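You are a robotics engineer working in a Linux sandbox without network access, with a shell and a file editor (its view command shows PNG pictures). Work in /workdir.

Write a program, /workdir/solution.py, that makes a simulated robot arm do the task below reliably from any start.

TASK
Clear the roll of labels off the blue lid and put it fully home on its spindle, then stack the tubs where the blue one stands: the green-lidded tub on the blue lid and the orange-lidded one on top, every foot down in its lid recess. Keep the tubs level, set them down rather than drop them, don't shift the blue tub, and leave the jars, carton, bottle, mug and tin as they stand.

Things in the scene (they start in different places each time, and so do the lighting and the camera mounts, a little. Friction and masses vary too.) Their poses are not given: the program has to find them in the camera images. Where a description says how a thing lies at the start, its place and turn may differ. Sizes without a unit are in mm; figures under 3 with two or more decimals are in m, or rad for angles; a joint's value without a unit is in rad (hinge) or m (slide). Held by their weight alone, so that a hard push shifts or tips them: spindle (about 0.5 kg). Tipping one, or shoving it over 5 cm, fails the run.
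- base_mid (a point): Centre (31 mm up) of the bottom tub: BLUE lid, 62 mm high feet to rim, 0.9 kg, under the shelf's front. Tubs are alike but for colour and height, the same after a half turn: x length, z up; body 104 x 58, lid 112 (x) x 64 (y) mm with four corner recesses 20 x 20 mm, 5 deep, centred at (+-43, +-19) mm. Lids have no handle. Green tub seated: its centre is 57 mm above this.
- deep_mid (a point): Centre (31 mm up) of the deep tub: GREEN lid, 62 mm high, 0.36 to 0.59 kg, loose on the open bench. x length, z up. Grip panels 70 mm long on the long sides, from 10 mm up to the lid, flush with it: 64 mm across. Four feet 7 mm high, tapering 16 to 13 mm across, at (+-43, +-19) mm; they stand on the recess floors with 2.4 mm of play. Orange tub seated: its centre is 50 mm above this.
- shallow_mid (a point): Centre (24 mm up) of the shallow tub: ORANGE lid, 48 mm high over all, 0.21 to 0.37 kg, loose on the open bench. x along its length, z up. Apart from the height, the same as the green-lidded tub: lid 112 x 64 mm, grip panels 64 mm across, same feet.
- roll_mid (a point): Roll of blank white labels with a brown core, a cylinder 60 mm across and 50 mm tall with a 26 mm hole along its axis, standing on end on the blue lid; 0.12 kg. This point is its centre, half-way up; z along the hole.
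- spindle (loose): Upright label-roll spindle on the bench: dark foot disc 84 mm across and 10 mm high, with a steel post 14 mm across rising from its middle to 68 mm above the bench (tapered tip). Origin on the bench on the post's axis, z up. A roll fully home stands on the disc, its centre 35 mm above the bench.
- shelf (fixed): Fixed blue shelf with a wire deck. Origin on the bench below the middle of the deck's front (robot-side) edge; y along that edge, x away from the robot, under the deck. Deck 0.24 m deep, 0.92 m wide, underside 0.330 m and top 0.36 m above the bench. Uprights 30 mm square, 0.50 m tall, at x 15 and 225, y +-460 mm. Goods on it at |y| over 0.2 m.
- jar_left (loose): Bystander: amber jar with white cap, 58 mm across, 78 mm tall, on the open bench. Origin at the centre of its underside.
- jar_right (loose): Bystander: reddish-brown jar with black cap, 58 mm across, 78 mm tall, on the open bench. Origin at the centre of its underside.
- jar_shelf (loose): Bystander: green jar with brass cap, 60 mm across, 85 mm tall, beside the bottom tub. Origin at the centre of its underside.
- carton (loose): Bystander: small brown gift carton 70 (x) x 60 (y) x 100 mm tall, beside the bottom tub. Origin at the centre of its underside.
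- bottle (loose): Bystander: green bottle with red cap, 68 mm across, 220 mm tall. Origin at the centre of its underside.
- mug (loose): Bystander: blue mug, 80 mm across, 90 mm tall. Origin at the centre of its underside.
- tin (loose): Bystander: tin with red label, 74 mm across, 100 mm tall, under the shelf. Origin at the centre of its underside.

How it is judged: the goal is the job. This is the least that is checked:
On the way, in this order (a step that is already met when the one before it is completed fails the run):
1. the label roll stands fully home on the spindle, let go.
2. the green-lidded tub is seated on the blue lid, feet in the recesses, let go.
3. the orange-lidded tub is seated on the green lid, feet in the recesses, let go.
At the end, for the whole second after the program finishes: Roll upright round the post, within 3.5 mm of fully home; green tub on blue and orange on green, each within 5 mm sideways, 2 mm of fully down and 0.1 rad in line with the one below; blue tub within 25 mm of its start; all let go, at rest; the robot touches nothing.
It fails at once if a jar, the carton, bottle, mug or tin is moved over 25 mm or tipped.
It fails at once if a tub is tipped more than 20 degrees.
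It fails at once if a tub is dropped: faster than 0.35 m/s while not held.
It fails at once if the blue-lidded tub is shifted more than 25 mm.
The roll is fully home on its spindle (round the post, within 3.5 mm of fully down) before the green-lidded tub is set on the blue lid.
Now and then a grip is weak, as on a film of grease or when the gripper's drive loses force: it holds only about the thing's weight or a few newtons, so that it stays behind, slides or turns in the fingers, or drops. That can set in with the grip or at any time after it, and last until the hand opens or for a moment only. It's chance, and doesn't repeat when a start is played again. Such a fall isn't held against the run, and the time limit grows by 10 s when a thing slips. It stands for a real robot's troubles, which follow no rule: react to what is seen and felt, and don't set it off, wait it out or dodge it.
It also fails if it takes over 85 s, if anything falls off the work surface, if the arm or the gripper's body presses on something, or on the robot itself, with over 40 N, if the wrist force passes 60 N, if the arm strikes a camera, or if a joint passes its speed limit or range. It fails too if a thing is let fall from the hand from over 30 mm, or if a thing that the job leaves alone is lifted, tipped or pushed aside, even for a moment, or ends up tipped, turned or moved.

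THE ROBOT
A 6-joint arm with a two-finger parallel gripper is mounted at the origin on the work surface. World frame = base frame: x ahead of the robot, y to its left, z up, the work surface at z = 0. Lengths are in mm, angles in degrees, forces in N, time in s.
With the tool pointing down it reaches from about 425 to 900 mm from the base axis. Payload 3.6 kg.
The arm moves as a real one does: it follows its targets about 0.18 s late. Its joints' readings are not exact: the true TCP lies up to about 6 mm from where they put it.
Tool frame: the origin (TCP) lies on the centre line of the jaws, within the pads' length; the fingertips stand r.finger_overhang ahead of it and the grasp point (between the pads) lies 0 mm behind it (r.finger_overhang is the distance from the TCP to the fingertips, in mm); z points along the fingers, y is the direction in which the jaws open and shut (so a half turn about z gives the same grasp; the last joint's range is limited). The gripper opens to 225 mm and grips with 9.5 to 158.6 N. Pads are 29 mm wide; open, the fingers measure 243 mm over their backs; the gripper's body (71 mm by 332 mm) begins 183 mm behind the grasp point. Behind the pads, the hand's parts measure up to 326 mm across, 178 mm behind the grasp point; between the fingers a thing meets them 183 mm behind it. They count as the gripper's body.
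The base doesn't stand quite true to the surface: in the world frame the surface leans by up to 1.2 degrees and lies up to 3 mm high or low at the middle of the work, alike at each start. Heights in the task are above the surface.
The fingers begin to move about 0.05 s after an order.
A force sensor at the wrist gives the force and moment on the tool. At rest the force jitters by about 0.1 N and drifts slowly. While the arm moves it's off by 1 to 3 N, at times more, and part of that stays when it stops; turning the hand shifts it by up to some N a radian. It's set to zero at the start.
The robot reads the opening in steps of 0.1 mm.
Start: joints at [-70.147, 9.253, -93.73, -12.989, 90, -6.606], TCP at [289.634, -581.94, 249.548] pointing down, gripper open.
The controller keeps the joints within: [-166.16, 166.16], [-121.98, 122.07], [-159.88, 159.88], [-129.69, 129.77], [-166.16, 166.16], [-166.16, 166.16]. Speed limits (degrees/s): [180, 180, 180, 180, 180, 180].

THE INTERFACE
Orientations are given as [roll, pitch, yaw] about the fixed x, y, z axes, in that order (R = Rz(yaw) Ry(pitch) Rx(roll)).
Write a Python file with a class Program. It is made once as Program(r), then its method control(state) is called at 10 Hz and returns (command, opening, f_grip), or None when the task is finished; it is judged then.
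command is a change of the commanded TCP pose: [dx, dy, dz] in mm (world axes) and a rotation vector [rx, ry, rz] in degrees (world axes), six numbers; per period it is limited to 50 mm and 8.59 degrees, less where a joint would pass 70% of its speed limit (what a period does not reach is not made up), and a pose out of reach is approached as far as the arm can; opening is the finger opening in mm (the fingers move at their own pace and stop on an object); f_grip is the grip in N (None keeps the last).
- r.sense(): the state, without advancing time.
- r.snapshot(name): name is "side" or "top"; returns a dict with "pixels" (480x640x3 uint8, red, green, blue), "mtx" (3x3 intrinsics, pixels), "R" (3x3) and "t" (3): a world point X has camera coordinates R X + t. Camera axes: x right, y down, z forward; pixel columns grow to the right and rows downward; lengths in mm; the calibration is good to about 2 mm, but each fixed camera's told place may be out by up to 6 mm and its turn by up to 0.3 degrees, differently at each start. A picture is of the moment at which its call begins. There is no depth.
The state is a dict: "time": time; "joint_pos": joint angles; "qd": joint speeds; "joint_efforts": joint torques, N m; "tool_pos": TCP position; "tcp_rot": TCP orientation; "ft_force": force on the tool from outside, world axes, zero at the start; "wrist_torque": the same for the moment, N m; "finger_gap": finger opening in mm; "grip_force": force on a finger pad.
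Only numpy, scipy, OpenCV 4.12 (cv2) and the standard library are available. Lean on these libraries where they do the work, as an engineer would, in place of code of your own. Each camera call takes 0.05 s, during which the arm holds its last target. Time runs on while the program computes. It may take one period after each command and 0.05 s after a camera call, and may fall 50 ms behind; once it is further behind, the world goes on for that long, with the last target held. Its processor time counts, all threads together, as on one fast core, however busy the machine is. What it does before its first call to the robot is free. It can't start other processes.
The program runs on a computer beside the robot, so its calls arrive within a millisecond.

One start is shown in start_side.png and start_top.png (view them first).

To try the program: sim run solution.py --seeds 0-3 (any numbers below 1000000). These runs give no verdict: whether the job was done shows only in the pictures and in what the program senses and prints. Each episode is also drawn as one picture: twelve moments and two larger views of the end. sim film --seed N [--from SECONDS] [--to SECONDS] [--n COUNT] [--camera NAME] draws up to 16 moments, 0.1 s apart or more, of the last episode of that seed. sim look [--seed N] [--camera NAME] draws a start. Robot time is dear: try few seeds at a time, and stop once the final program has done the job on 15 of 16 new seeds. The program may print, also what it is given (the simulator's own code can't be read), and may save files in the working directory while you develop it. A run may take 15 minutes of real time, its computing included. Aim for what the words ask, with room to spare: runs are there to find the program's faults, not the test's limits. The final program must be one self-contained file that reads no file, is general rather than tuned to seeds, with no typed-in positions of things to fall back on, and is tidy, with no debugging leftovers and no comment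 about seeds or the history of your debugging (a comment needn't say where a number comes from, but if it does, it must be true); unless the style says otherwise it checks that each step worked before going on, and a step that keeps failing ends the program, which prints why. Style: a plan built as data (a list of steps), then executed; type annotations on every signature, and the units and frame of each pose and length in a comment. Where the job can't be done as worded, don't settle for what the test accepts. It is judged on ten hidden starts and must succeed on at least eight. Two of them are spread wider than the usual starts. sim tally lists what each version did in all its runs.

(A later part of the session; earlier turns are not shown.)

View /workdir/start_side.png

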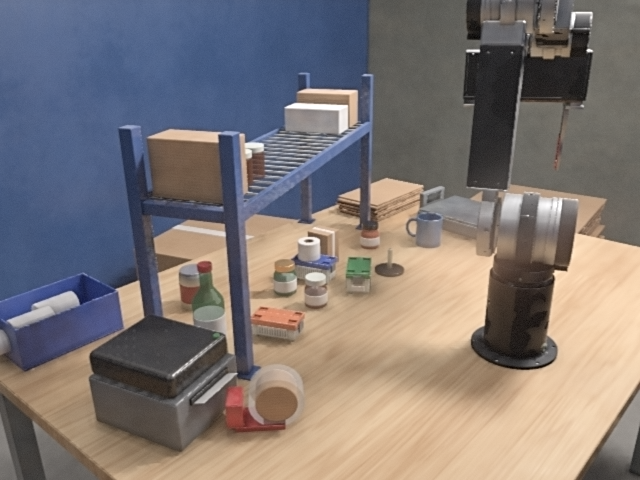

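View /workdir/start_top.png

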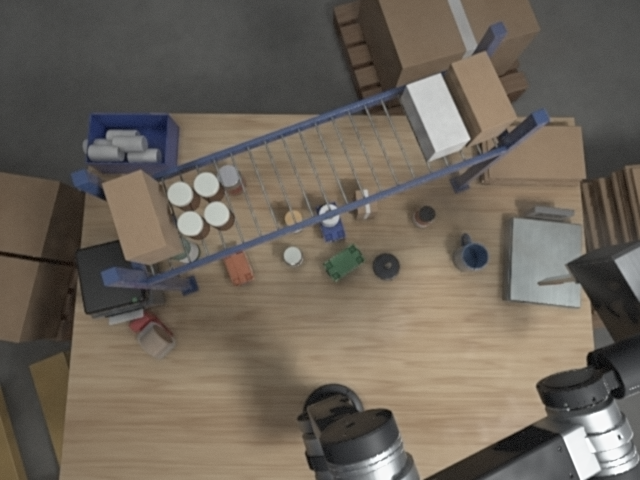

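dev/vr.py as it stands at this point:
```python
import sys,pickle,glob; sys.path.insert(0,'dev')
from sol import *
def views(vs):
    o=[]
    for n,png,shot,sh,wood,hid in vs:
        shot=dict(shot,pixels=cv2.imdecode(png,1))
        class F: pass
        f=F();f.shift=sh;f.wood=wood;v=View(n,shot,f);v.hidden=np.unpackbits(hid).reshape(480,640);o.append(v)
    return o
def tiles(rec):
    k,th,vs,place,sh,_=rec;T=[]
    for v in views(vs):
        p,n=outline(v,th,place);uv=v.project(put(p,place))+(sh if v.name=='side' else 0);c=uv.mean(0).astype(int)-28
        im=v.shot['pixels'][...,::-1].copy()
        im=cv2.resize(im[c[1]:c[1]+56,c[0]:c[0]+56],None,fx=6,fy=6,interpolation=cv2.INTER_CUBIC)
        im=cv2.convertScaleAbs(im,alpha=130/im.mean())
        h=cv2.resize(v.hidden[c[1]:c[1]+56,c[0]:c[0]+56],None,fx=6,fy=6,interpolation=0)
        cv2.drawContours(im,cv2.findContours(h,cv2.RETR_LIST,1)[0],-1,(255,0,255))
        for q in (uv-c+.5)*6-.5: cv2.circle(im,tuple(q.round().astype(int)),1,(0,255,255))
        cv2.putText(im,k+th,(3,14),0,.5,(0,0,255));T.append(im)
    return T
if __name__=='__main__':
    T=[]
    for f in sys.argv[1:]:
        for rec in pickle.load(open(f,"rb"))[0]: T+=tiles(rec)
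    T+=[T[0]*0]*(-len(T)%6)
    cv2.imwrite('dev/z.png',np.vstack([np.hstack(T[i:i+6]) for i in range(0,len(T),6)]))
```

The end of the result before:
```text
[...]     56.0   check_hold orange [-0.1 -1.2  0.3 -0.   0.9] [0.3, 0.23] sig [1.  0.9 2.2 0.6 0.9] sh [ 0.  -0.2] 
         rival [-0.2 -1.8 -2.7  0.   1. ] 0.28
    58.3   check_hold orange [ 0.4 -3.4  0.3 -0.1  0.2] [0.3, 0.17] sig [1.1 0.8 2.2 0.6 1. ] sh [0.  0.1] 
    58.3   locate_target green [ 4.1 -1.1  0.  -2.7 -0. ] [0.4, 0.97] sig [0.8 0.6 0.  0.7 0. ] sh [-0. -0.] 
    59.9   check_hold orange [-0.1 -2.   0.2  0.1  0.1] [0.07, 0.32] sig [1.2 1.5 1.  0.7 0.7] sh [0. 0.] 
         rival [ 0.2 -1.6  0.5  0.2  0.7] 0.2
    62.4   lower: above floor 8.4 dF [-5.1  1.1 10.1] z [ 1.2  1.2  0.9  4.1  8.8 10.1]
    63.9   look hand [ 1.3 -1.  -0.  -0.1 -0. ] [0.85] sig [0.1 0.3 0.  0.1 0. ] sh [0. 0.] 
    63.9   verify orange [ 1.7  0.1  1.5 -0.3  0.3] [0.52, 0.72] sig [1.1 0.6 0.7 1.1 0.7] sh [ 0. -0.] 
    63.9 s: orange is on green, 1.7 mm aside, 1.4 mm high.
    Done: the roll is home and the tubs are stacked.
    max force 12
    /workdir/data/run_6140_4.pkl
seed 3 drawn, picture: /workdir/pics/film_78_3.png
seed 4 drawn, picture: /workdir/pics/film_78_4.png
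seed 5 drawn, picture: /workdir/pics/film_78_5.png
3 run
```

```bash
cd /workdir; export OMP_NUM_THREADS=1 OPENBLAS_NUM_THREADS=1; python3 dev/vr.py data/run_6360_28.pkl; python3 -c "
import pickle,numpy as np
np.set_printoptions(precision=2,suppress=True,linewidth=200)
S,L,P=pickle.load(open('data/run_6360_28.pkl','rb'))
print(L[(L[:,0]>30.5)&(L[:,0]<38.5)][:,[0,1,2,3,4,5,6,7,8,11,12,13]])
print(L[(L[:,0]>47.5)&(L[:,0]<51)][:,[0,1,2,3,4,5,6,7,8,11,12,13]])"
```

View /workdir/pics/film_78_3.png

View /workdir/dev/z.png

```text
[[ 30.58  88.02   0.    -1.9   -1.66  -0.    -1.99   0.39   0.04 113.21   0.    20.  ]
 [ 30.68  88.02   0.    -1.87  -1.36  -0.37  -2.03   0.41   0.04 100.39   0.    20.  ]
 [ 30.78  88.02   0.    -1.83  -1.12   0.11  -2.01   0.39   0.01  87.55   0.    20.  ]
 [ 30.88  88.02   0.    -1.47  -1.33   0.05  -2.02   0.4    0.02  74.71   0.    20.  ]
 [ 30.98  88.02   0.    -2.3   -1.06  -0.78  -2.03   0.38   0.03  62.08   0.    20.  ]
 [ 31.08  88.02   0.    -1.42  -0.62  -1.64  -2.03   0.37   0.01  51.22   0.    20.  ]
 [ 31.18  88.02   0.    -2.17  -0.34  -1.36  -2.04   0.39   0.03  44.12   0.    20.  ]
 [ 31.28  88.02   0.    -2.31  -0.75  -0.9   -2.04   0.38   0.02  40.63   0.    20.  ]
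 [ 31.38  88.02   0.    -1.89  -0.98  -0.79  -2.03   0.38   0.02  38.89   0.    20.  ]
 [ 31.48  88.02   0.    -2.17  -0.96  -0.7   -2.02   0.38   0.05  37.5    0.    20.  ]
 [ 31.58  88.02   0.    -2.16  -1.34  -0.16  -1.99   0.38   0.03  36.56   0.    20.  ]
 [ 31.68  88.02   0.    -2.17  -1.25  -0.39  -2.     0.37   0.03  36.02   0.    20.  ]
 [ 31.78  85.1    0.    -2.01  -1.05  -0.37  -1.97   0.32  -0.01  35.72   0.    70.  ]
 [ 31.88  73.33   0.    -2.07  -1.02  -0.29  -1.98   0.34   0.    35.55   0.    70.  ]
 [ 31.98  63.72  70.07  -1.51  -1.64  -0.86  -1.99   0.23  -0.03  35.51   0.    70.  ]
 [ 32.08  63.72  69.97  -1.66  -1.4   -0.61  -2.07   0.22  -0.04  35.51   0.    70.  ]
 [ 32.18  63.94  16.14  -2.17  -1.23  -0.42  -1.99   0.3   -0.01  35.52  64.    70.  ]
 [ 32.28  63.94  11.74  -0.23  -0.97  -2.2   -2.18  -0.08  -0.2   36.21  64.    70.  ]
 [ 32.38  63.94  11.69  -1.28  -1.29  -2.82  -2.22  -0.    -0.14  40.37  64.    70.  ]
 [ 32.48  63.72  69.8   -1.7   -1.28  -9.17  -3.19   0.5   -0.    48.89  64.    70.  ]
 [ 32.58  63.72  70.    -1.91  -2.03  -5.43  -2.77   0.47   0.06  60.5   64.    70.  ]
 [ 32.68  63.72  70.    -1.24  -1.48  -3.9   -2.72   0.44   0.02  73.84  64.    70.  ]
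 [ 32.78  63.72  70.    -2.25  -1.2   -3.17  -2.65   0.42   0.01  87.25  64.    70.  ]
 [ 32.88  63.72  70.    -2.38  -1.49  -3.14  -2.57   0.4    0.02  98.66  64.    70.  ]
 [ 32.98  63.72  70.    -2.1   -1.56  -3.68  -2.62   0.41   0.02 105.95  64.    70.  ]
 [ 33.08  63.72  70.    -2.07  -0.36  -4.73  -2.69   0.42   0.01 110.83  64.    70.  ]
 [ 33.18  63.72  70.    -2.29  -0.43  -5.98  -2.67   0.41   0.04 116.87  64.    70.  ]
 [ 33.28  63.72  70.    -2.09  -1.39  -4.47  -2.71   0.46   0.03 124.93  64.    70.  ]
 [ 33.38  63.72  70.    -2.38  -2.38  -3.42  -2.7    0.43   0.03 133.11  64.    70.  ]
 [ 33.48  63.72  70.    -3.07  -1.99  -3.67  -2.71   0.5    0.05 138.82  64.    70.  ]
 [ 33.58  63.72  70.    -2.29  -1.62  -3.99  -2.69   0.48   0.04 142.5   64.    70.  ]
 [ 33.68  63.72  70.    -2.11  -0.91  -4.55  -2.7    0.43   0.01 145.07  64.    70.  ]
 [ 33.78  63.72  70.    -1.94  -1.12  -4.55  -2.71   0.45   0.02 146.5   64.    70.  ]
 [ 33.88  63.72  70.    -2.22  -1.05  -4.57  -2.72   0.46   0.01 147.33  64.    70.  ]
 [ 34.2   63.72  70.    -2.29  -0.57  -4.46  -2.62   0.53   0.07 148.27  64.    70.  ]
 [ 34.3   63.72  69.99  -4.18  -0.12  -9.01  -2.94   0.99   0.33 148.66  64.    70.  ]
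 [ 34.4   63.72  69.99  -2.64   0.35  -4.78  -2.47   0.66   0.1  153.08  64.    70.  ]
 [ 34.5   63.72  69.99  -2.87   1.21  -3.85  -2.42   0.88   0.14 154.65  64.    70.  ]
 [ 34.6   63.72  69.98  -2.34  -0.15  -4.34  -2.53   1.09   0.09 154.2   64.    70.  ]
 [ 34.7   63.72  69.98  -2.27  -1.06  -4.36  -2.47   1.32   0.06 153.68  64.    70.  ]
 [ 34.8   63.72  69.98  -2.79  -0.69  -4.68  -2.36   1.56   0.03 153.16  64.    70.  ]
 [ 34.9   63.72  69.98  -0.8   -0.82  -3.68  -2.27   1.77  -0.03 152.72  64.    70.  ]
 [ 35.    63.72  69.99  -1.46  -1.55  -4.71  -2.2    1.89  -0.12 152.41  64.    70.  ]
 [ 35.1   63.72  69.99  -1.32  -2.13  -3.89  -2.09   1.99  -0.18 152.24  64.    70.  ]
 [ 35.2   63.72  70.    -1.47  -1.37  -4.66  -1.86   2.12  -0.08 152.19  64.    70.  ]
 [ 35.3   63.72  69.99  -1.95   0.71  -3.51  -1.56   2.24   0.08 151.15  64.    70.  ]
 [ 35.4   63.72  69.99  -2.45   1.79  -4.55  -1.38   2.43   0.19 149.64  64.    70.  ]
 [ 35.5   63.72  69.99  -2.28  -0.45  -4.28  -1.44   2.34  -0.01 149.08  64.    70.  ]
 [ 35.6   63.72  69.99  -1.71  -1.71  -4.46  -1.45   2.39  -0.12 148.05  64.    70.  ]
 [ 35.7   63.72  70.    -1.05  -1.19  -4.03  -1.28   2.45  -0.07 147.08  64.    70.  ]
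 [ 35.8   63.72  70.    -1.39  -0.66  -4.51  -1.18   2.51  -0.02 146.35  64.    70.  ]
 [ 35.9   63.72  70.    -1.62  -0.06  -4.63  -1.13   2.53   0.01 145.74  64.    70.  ]
 [ 36.    63.72  70.    -1.56   0.13  -4.47  -1.08   2.55   0.04 145.32  64.    70.  ]
 [ 36.1   63.72  70.    -1.67   0.11  -4.65  -1.08   2.53   0.03 145.05  64.    70.  ]
 [ 36.41  63.72  70.    -2.02   0.38  -4.45  -0.99   2.53   0.08 144.73  64.    70.  ]
 [ 36.51  63.72  70.    -2.82   1.2   -5.28  -0.84   2.73   0.21 144.31  64.    70.  ]
 [ 36.61  63.72  69.99  -3.09   1.41  -3.68  -0.74   2.65   0.19 144.38  64.    70.  ]
 [ 36.71  63.72  69.99  -2.85   1.22  -4.44  -0.61   2.75   0.17 144.12  64.    70.  ]
 [ 36.81  63.72  69.98  -2.55   0.64  -4.41  -0.45   2.75   0.09 143.66  64.    70.  ]
 [ 36.91  63.72  69.98  -2.    -0.21  -3.8   -0.31   2.71   0.   143.19  64.    70.  ]
 [ 37.01  63.72  69.99  -1.28  -1.55  -4.56  -0.15   2.72  -0.09 144.22  64.    70.  ]
 [ 37.11  63.72  69.99   1.41  -1.64  -3.9   -0.01   2.5   -0.11 146.39  64.    70.  ]
 [ 37.21  63.72  70.    -0.28  -0.49  -3.69   0.18   2.58  -0.07 146.22  64.    70.  ]
 [ 37.31  63.72  70.    -0.77   0.25  -1.3    0.31   2.46  -0.01 143.87  64.    70.  ]
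 [ 37.41  63.72  70.    -1.54   0.47  -4.82   0.42   2.91   0.03 135.58  64.    70.  ]
 [ 37.51  63.72  70.    -0.43   0.16  -3.74   0.39   2.62   0.03 127.58  64.    70.  ]
 [ 37.61  63.72  70.    -0.47  -0.44  -5.79   0.42   2.67   0.03 118.95  64.    70.  ]
 [ 37.71  63.72  70.    -0.68  -0.16  -5.69   0.42   2.66   0.03 113.57  64.    70.  ]
 [ 37.81  63.72  70.    -0.93   0.2   -4.7    0.42   2.68   0.04 111.76  64.    70.  ]
 [ 37.91  63.72  70.    -1.11   0.39  -4.56   0.42   2.68   0.03 111.43  64.    70.  ]
 [ 38.01  63.72  70.    -1.34   0.27  -4.44   0.42   2.7    0.03 111.46  64.    70.  ]
 [ 38.27  63.72  70.    -1.41   0.08  -4.66   0.43   2.72   0.04 111.5   64.    70.  ]
 [ 38.37  63.72  70.    -0.42   0.55  -8.67   0.53   2.92   0.07 112.34  64.    70.  ]
 [ 38.47  63.72  70.     0.83  -0.42  -4.91   0.36   2.5    0.03 119.21  64.    70.  ]]
[[ 47.53  88.02   0.    -1.17   0.31  -0.84  -0.04   1.99   0.03  74.73   0.    20.  ]
 [ 47.63  88.02   0.    -1.53  -0.88  -0.3   -0.04   2.     0.02  62.16   0.    20.  ]
 [ 47.73  88.02   0.    -0.99   0.21  -0.85  -0.05   2.01   0.03  49.73   0.    20.  ]
 [ 47.83  88.02   0.    -0.26   0.17  -1.06  -0.03   2.     0.04  39.19   0.    20.  ]
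 [ 47.93  88.02   0.    -0.36   0.62  -1.6   -0.04   2.02   0.03  32.53   0.    20.  ]
 [ 48.03  88.02   0.    -0.98  -0.08  -1.    -0.03   1.98   0.02  29.61   0.    20.  ]
 [ 48.13  88.02   0.    -1.4    0.21  -0.45  -0.02   1.99   0.02  28.56   0.    20.  ]
 [ 48.23  88.02   0.    -1.     0.04  -0.4   -0.02   2.     0.03  28.1    0.    20.  ]
 [ 48.33  85.1    0.    -0.88   0.37  -0.21  -0.01   1.96   0.01  27.85   0.    70.  ]
 [ 48.43  73.33   0.    -0.78   0.55  -0.24  -0.01   1.97   0.01  27.69   0.    70.  ]
 [ 48.53  63.72  69.96  -1.15   1.25  -0.72   0.17   2.23   0.15  27.62   0.    70.  ]
 [ 48.63  63.72  69.99  -1.61   1.1   -1.15   0.22   2.25   0.16  27.62   0.    70.  ]
 [ 48.73  63.72  69.99  -1.63   1.07  -1.88   0.16   2.35   0.14  27.62  64.    70.  ]
 [ 48.83  63.72  70.    -0.29  -0.35  -5.82  -0.12   2.73  -0.03  27.87  64.    70.  ]
 [ 48.93  63.72  70.    -1.16   0.42  -7.1    0.01   2.95   0.04  32.45  64.    70.  ]
 [ 49.03  63.72  69.99  -1.01   0.01  -5.65  -0.03   2.75   0.02  43.32  64.    70.  ]
 [ 49.13  63.72  70.    -1.14  -0.59  -4.6   -0.05   2.71   0.01  56.18  64.    70.  ]
 [ 49.23  63.72  69.99  -1.24  -0.18  -4.04   0.     2.75   0.03  69.1   64.    70.  ]
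 [ 49.33  63.72  70.    -1.01   0.15  -3.1    0.     2.65   0.03  82.46  64.    70.  ]
 [ 49.43  63.72  70.    -1.16   0.52  -2.53  -0.01   2.59   0.02  94.09  64.    70.  ]
 [ 49.53  63.72  70.    -1.22   0.02  -3.51  -0.04   2.64   0.02 101.48  64.    70.  ]
 [ 49.63  63.72  70.    -0.98   0.22  -5.59  -0.02   2.8    0.01 106.34  64.    70.  ]
 [ 49.73  63.72  70.    -0.26   0.17  -6.01   0.09   2.73   0.07 113.71  64.    70.  ]
 [ 49.83  63.72  70.    -0.7   -0.56  -3.91  -0.06   2.58  -0.01 124.95  64.    70.  ]
 [ 49.93  63.72  70.    -1.68  -0.05  -3.32   0.01   2.73   0.02 134.25  64.    70.  ]
 [ 50.03  63.72  70.    -2.03   0.1   -2.87   0.01   2.72   0.04 139.43  64.    70.  ]
 [ 50.13  63.72  70.    -1.79   0.3   -4.     0.02   2.76   0.04 140.73  64.    70.  ]
 [ 50.23  63.72  70.    -1.49   0.3   -4.39   0.01   2.76   0.04 140.7   64.    70.  ]
 [ 50.33  63.72  70.    -1.44   0.28  -4.63   0.     2.75   0.04 140.51  64.    70.  ]
 [ 50.61  63.72  70.    -0.94  -0.22  -3.89  -0.08   2.66   0.   140.23  64.    70.  ]
 [ 50.71  63.72  69.99  -2.47  -3.42  -6.48  -0.45   3.08  -0.2  138.6   64.    70.  ]
 [ 50.81  63.72  70.    -1.98  -2.81  -4.52  -0.42   2.82  -0.22 139.11  64.    70.  ]
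 [ 50.91  63.72  69.99  -2.74  -2.1   -5.1   -0.29   2.83  -0.17 140.26  64.    70.  ]]
```

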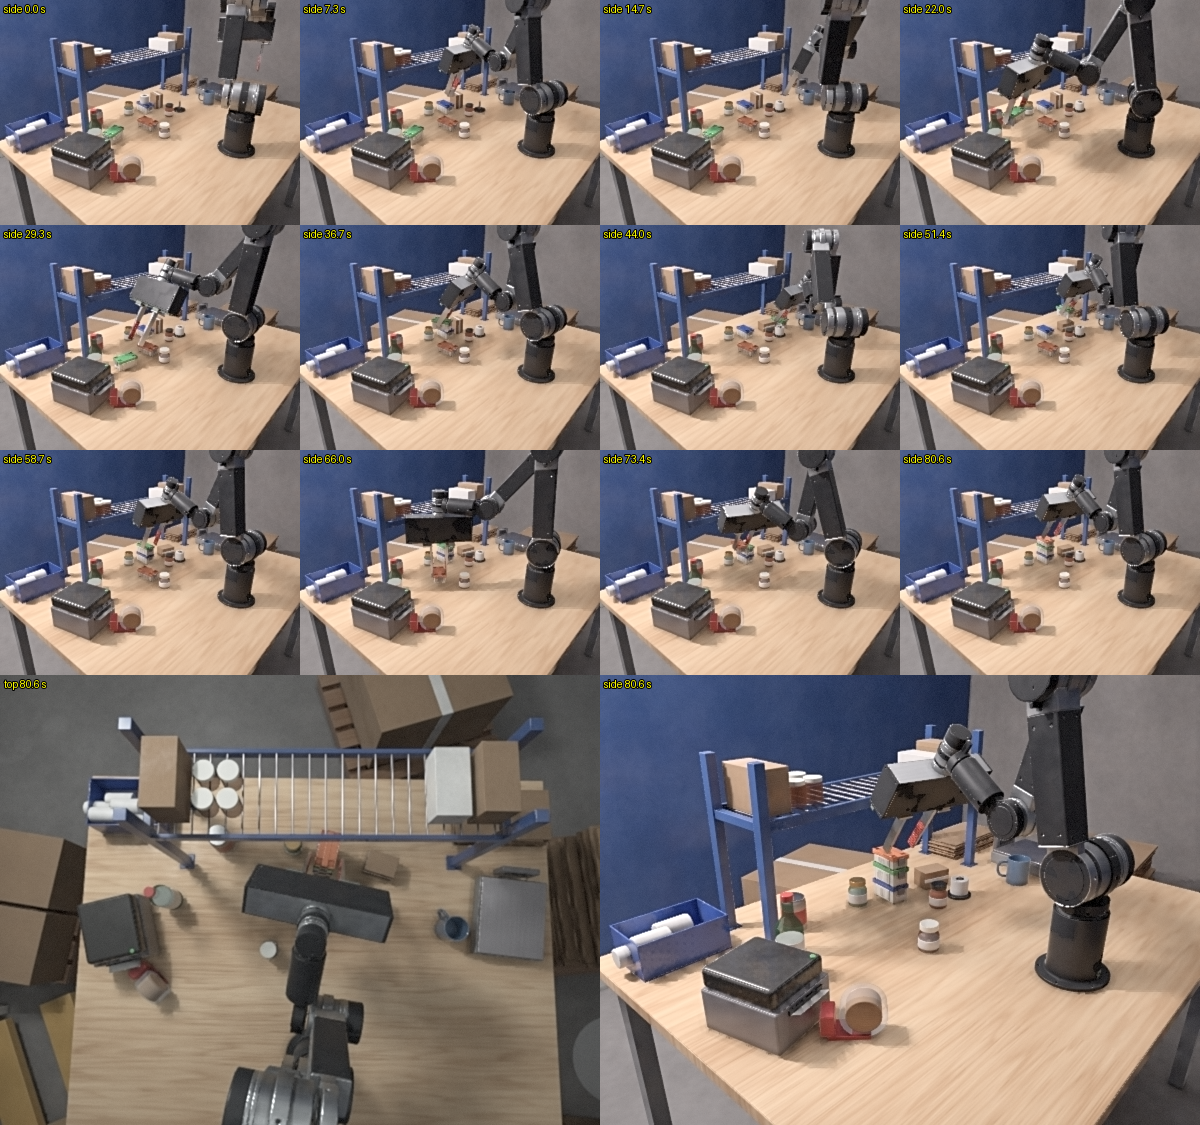

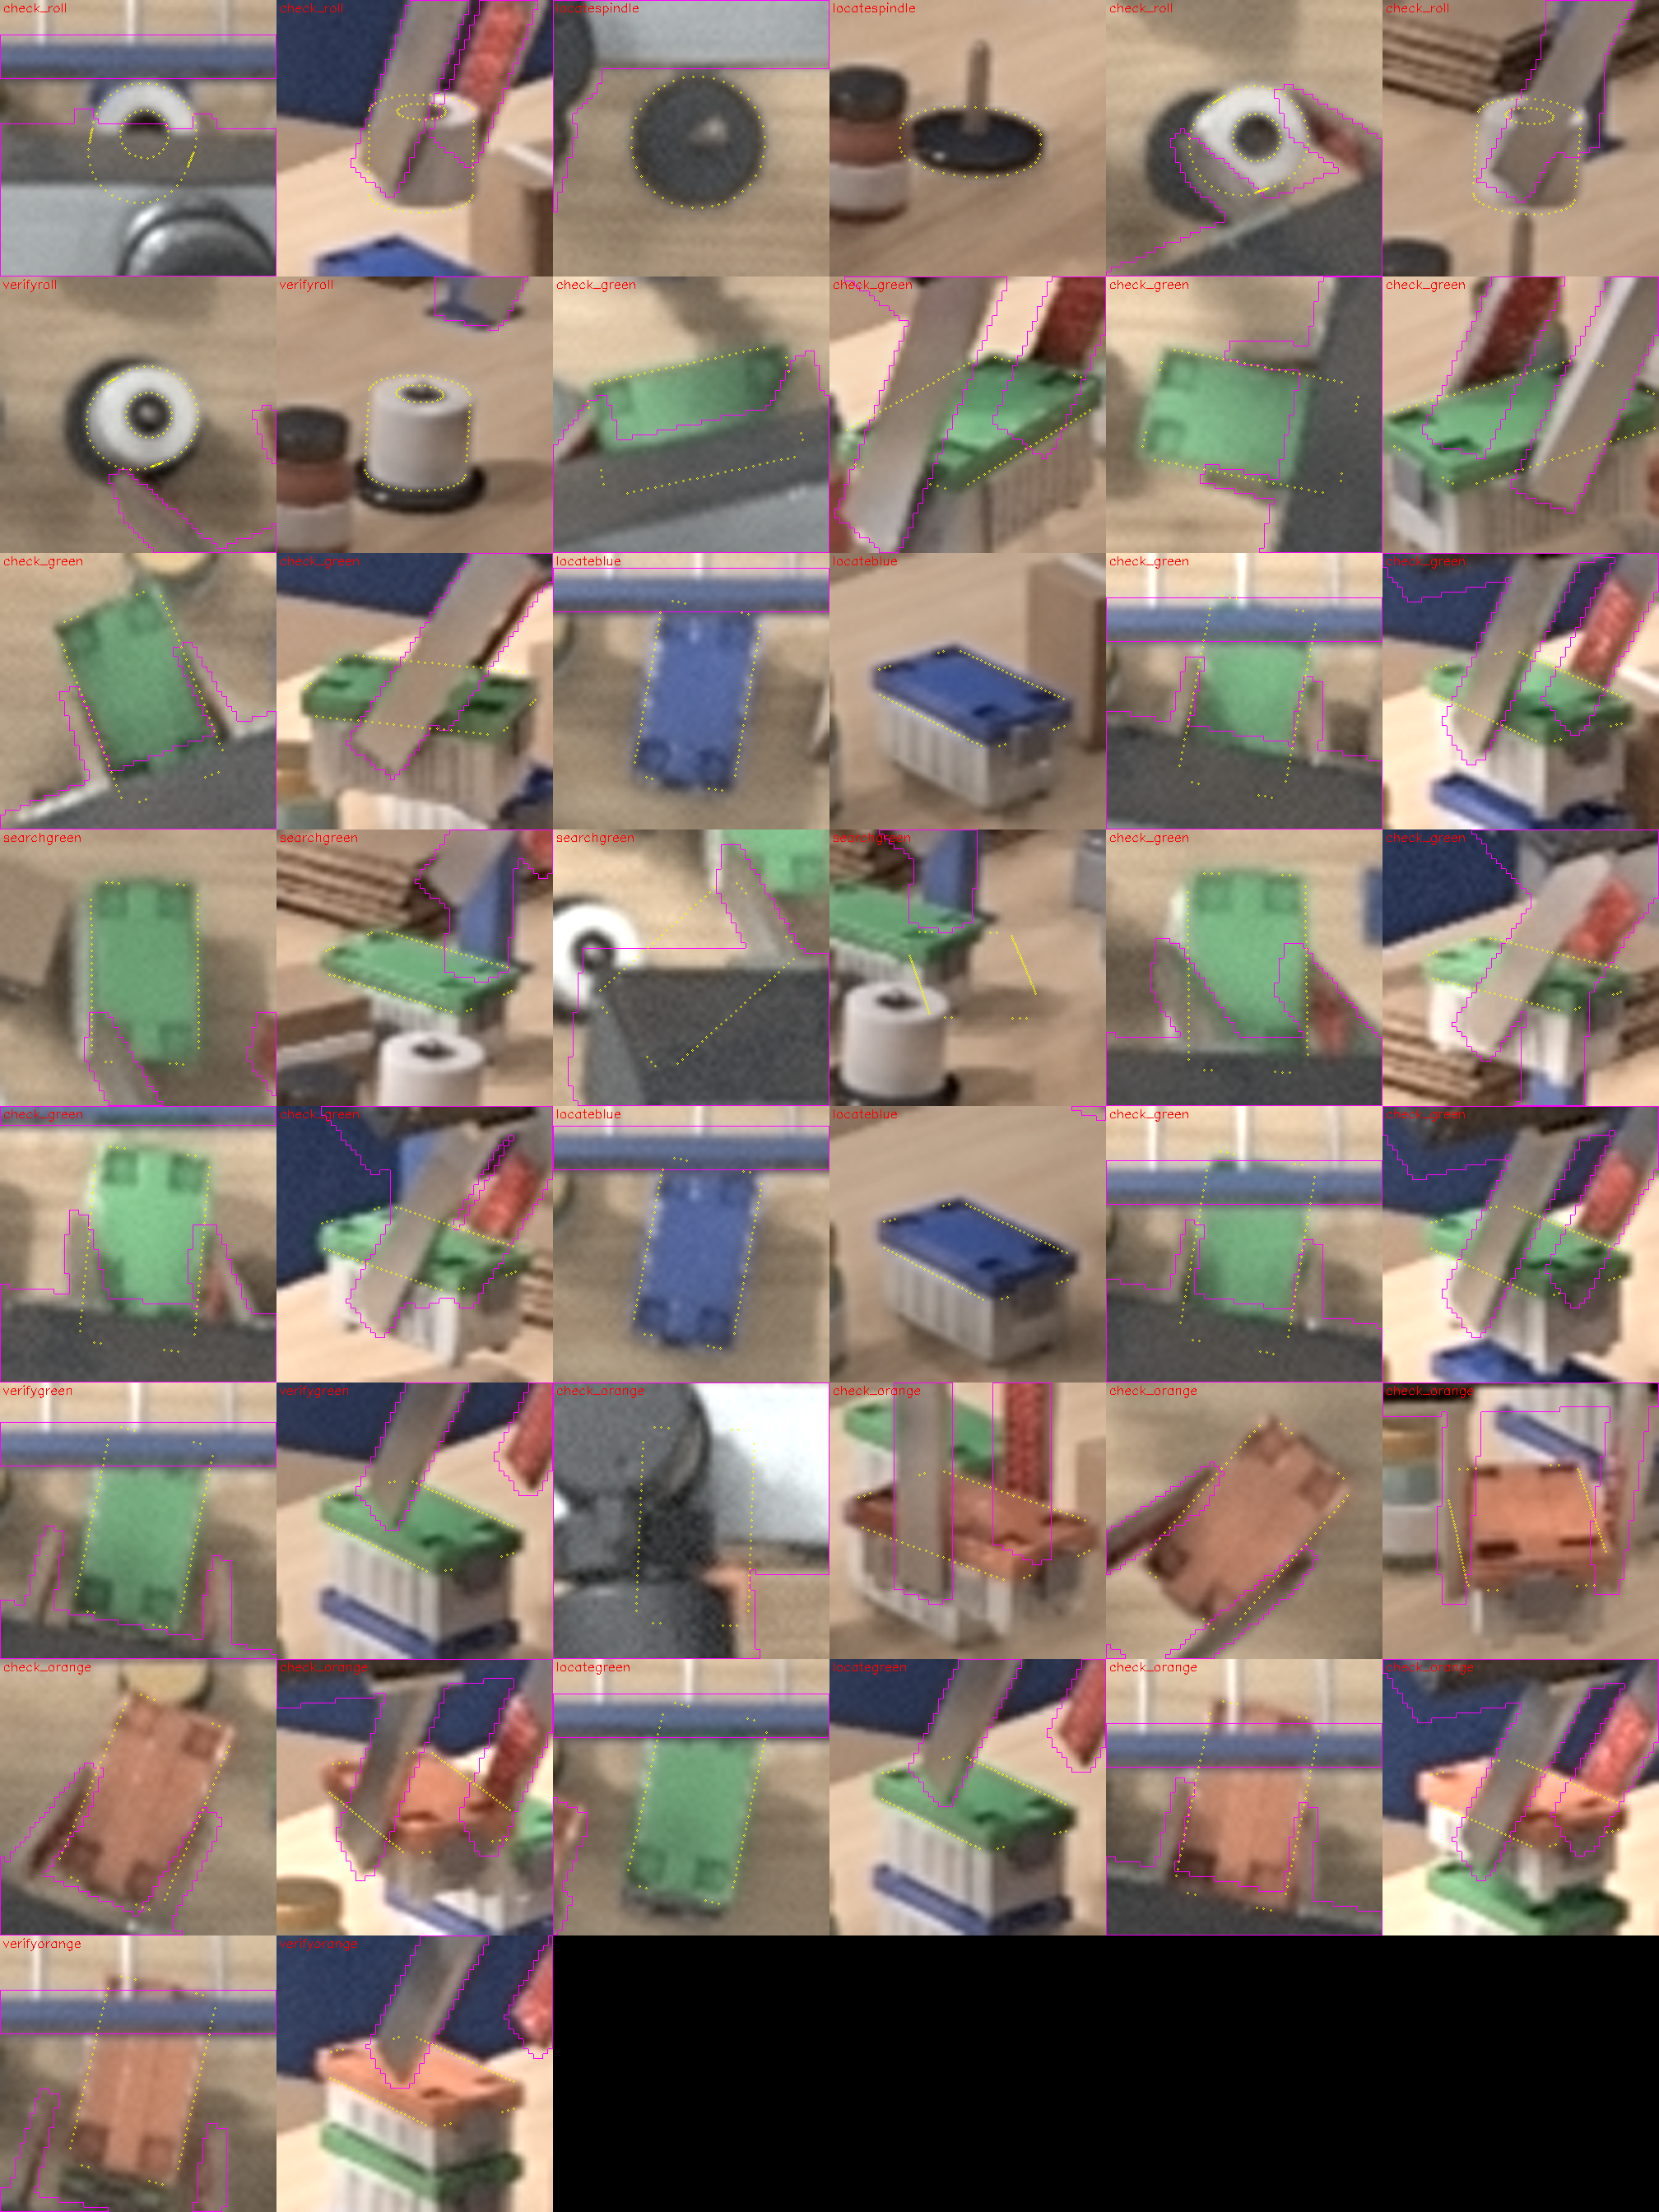

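```bash
cd /workdir; python3 -c "
import pickle,numpy as np
np.set_printoptions(precision=1,suppress=True,linewidth=200)
S,L,P=pickle.load(open('data/run_6360_28.pkl','rb'))
print(P)
print(L[(L[:,0]>38.3)&(L[:,0]<42)][:,[0,1,2,3,4,5,9,10,11,12,13]])"; sim film --seed 3 --from 38.8 --to 41.4 --n 12 --camera side
```

```text
{'green': array([653. , -36.4,  57. ,  -0.2,  -0. ]), 'orange': array([654.1, -38.2, 114. ,  -0.2,   0. ]), 'roll': array([ 501.1, -210.4,   10. ,    0. ,    0. ]), 'blue': array([655. , -34.3,   0. ,  -0.2,  -0. ]), 'bottle': array([500.6, 483.9,   0. ,   0. ,   0. ]), 'mug': array([ 422.6, -449.7,    0. ,    0. ,    0. ]), 'jar_left': array([345.7, 145.9,   0. ,   0. ,   0. ]), 'spindle': array([ 501.3, -209.5,    0. ,    0. ,   -0. ]), 'jar_right': array([496.8, -91.5,   0. ,   0. ,   0. ]), 'jar_shelf': array([702.4,  71.6,   0. ,   0. ,   0. ]), 'tin': array([707.5, 313. ,   0. ,   0. ,   0. ]), 'carton': array([ 652.2, -151.3,    0. ,   -0.2,    0. ]), 'shelf': array([636., -28.,   0.,   0.,   0.])}
[[  38.4   63.7   70.    -0.4    0.6   -8.7  661.8  -31.5  112.3   64.    70. ]
 [  38.5   63.7   70.     0.8   -0.4   -4.9  661.5  -31.4  119.2   64.    70. ]
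 [  38.6   63.7   70.    -0.8    0.2   -4.3  656.6  -30.6  127.6   64.    70. ]
 [  38.7   63.7   70.    -1.5    0.2   -3.   651.8  -29.8  136.6   64.    70. ]
 [  38.8   63.7   70.    -2.     0.3   -3.1  647.8  -29.1  141.9   64.    70. ]
 [  38.9   63.7   70.    -1.4    2.3   -3.8  644.3  -30.7  143.4   64.    70. ]
 [  39.    63.7   70.    -0.9    3.9   -3.7  641.3  -39.   143.6   64.    70. ]
 [  39.1   63.7   70.    -0.7    2.9   -4.2  637.4  -56.3  143.    64.    70. ]
 [  39.2   63.7   70.    -0.8    0.2   -3.8  632.8  -80.8  143.2   64.    70. ]
 [  39.3   63.7   70.     0.     1.5   -2.6  627.7 -108.1  143.3   64.    70. ]
 [  39.4   63.7   70.    -1.     3.6    6.7  621.4 -135.9  142.8   64.    70. ]
 [  39.5   63.7   70.    -3.3    9.1   18.4  615.1 -162.   142.5   64.    70. ]
 [  39.6   63.7   70.    -2.6    3.5   28.7  610.7 -191.1  144.7   64.    70. ]
 [  39.7   63.7   70.     0.1   -3.     2.4  602.4 -223.   141.7   64.    70. ]
 [  39.8   63.7   70.    -2.5   -0.6   -6.   593.6 -250.9  136.4   64.    70. ]
 [  39.9   63.7   70.    -2.5   -2.1   -5.   587.9 -277.2  135.8   64.    70. ]
 [  40.    63.7   70.    -2.1   -3.3   -4.7  583.6 -297.3  135.6   64.    70. ]
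 [  40.1   63.7   70.    -2.5   -2.2   -6.2  581.1 -309.4  135.7   64.    70. ]
 [  40.2   63.7   70.    -2.7   -1.7    0.5  582.3 -315.6  138.5   64.    70. ]
 [  40.3   63.7   70.    -2.1    1.3   -3.9  584.7 -317.8  133.9   64.    70. ]
 [  40.4   63.7   70.    -2.    -0.6   -4.1  589.3 -320.2  126.3   64.    70. ]
 [  40.5   63.7   70.    -1.    -0.1   -5.6  594.5 -320.1  117.9   64.    70. ]
 [  40.6   63.7   70.    -1.3   -0.2   -5.1  598.3 -319.9  112.3   64.    70. ]
 [  40.7   63.7   70.    -1.1   -0.1   -3.6  600.4 -320.1  108.4   64.    70. ]
 [  40.8   63.7   70.    -1.7    0.8   -3.1  601.9 -320.4  103.2   64.    70. ]
 [  40.9   63.7   70.    -1.4    0.6   -3.2  603.6 -321.6   95.6   64.    70. ]
 [  41.    63.7   70.     0.6   -1.4   -4.1  605.  -322.8   86.3   64.    70. ]
 [  41.1   63.7   70.    -1.6    0.    -5.8  605.1 -322.9   76.9   64.    70. ]
 [  41.2   63.9   20.    -1.    -0.1   -5.7  604.3 -322.    70.    64.    20. ]
 [  41.3   63.9   20.    -1.2    0.    -5.1  603.4 -320.9   66.4   64.    20. ]
 [  41.4   63.9   20.    -0.9    0.2   -4.9  602.9 -320.2   65.    64.    20. ]
 [  41.5   63.9   20.    -1.     0.1   -4.5  602.5 -319.7   64.4   64.    20. ]
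 [  41.6   63.9   20.    -1.1    0.3   -4.6  602.3 -319.5   64.    64.    20. ]
 [  41.7   63.9   20.    -1.3    0.2   -4.4  602.1 -319.3   63.8   64.    20. ]
 [  41.8   63.9   20.    -1.2    0.1   -4.3  602.1 -319.3   63.1   64.    20. ]
 [  41.9   63.9   20.    -1.2   -0.1   -4.2  602.  -319.2   62.    64.    20. ]
 [  42.    63.9   20.    -1.2    0.    -4.1  601.9 -319.1   60.7   64.    20. ]]
picture: /workdir/pics/part_0_3.png
```

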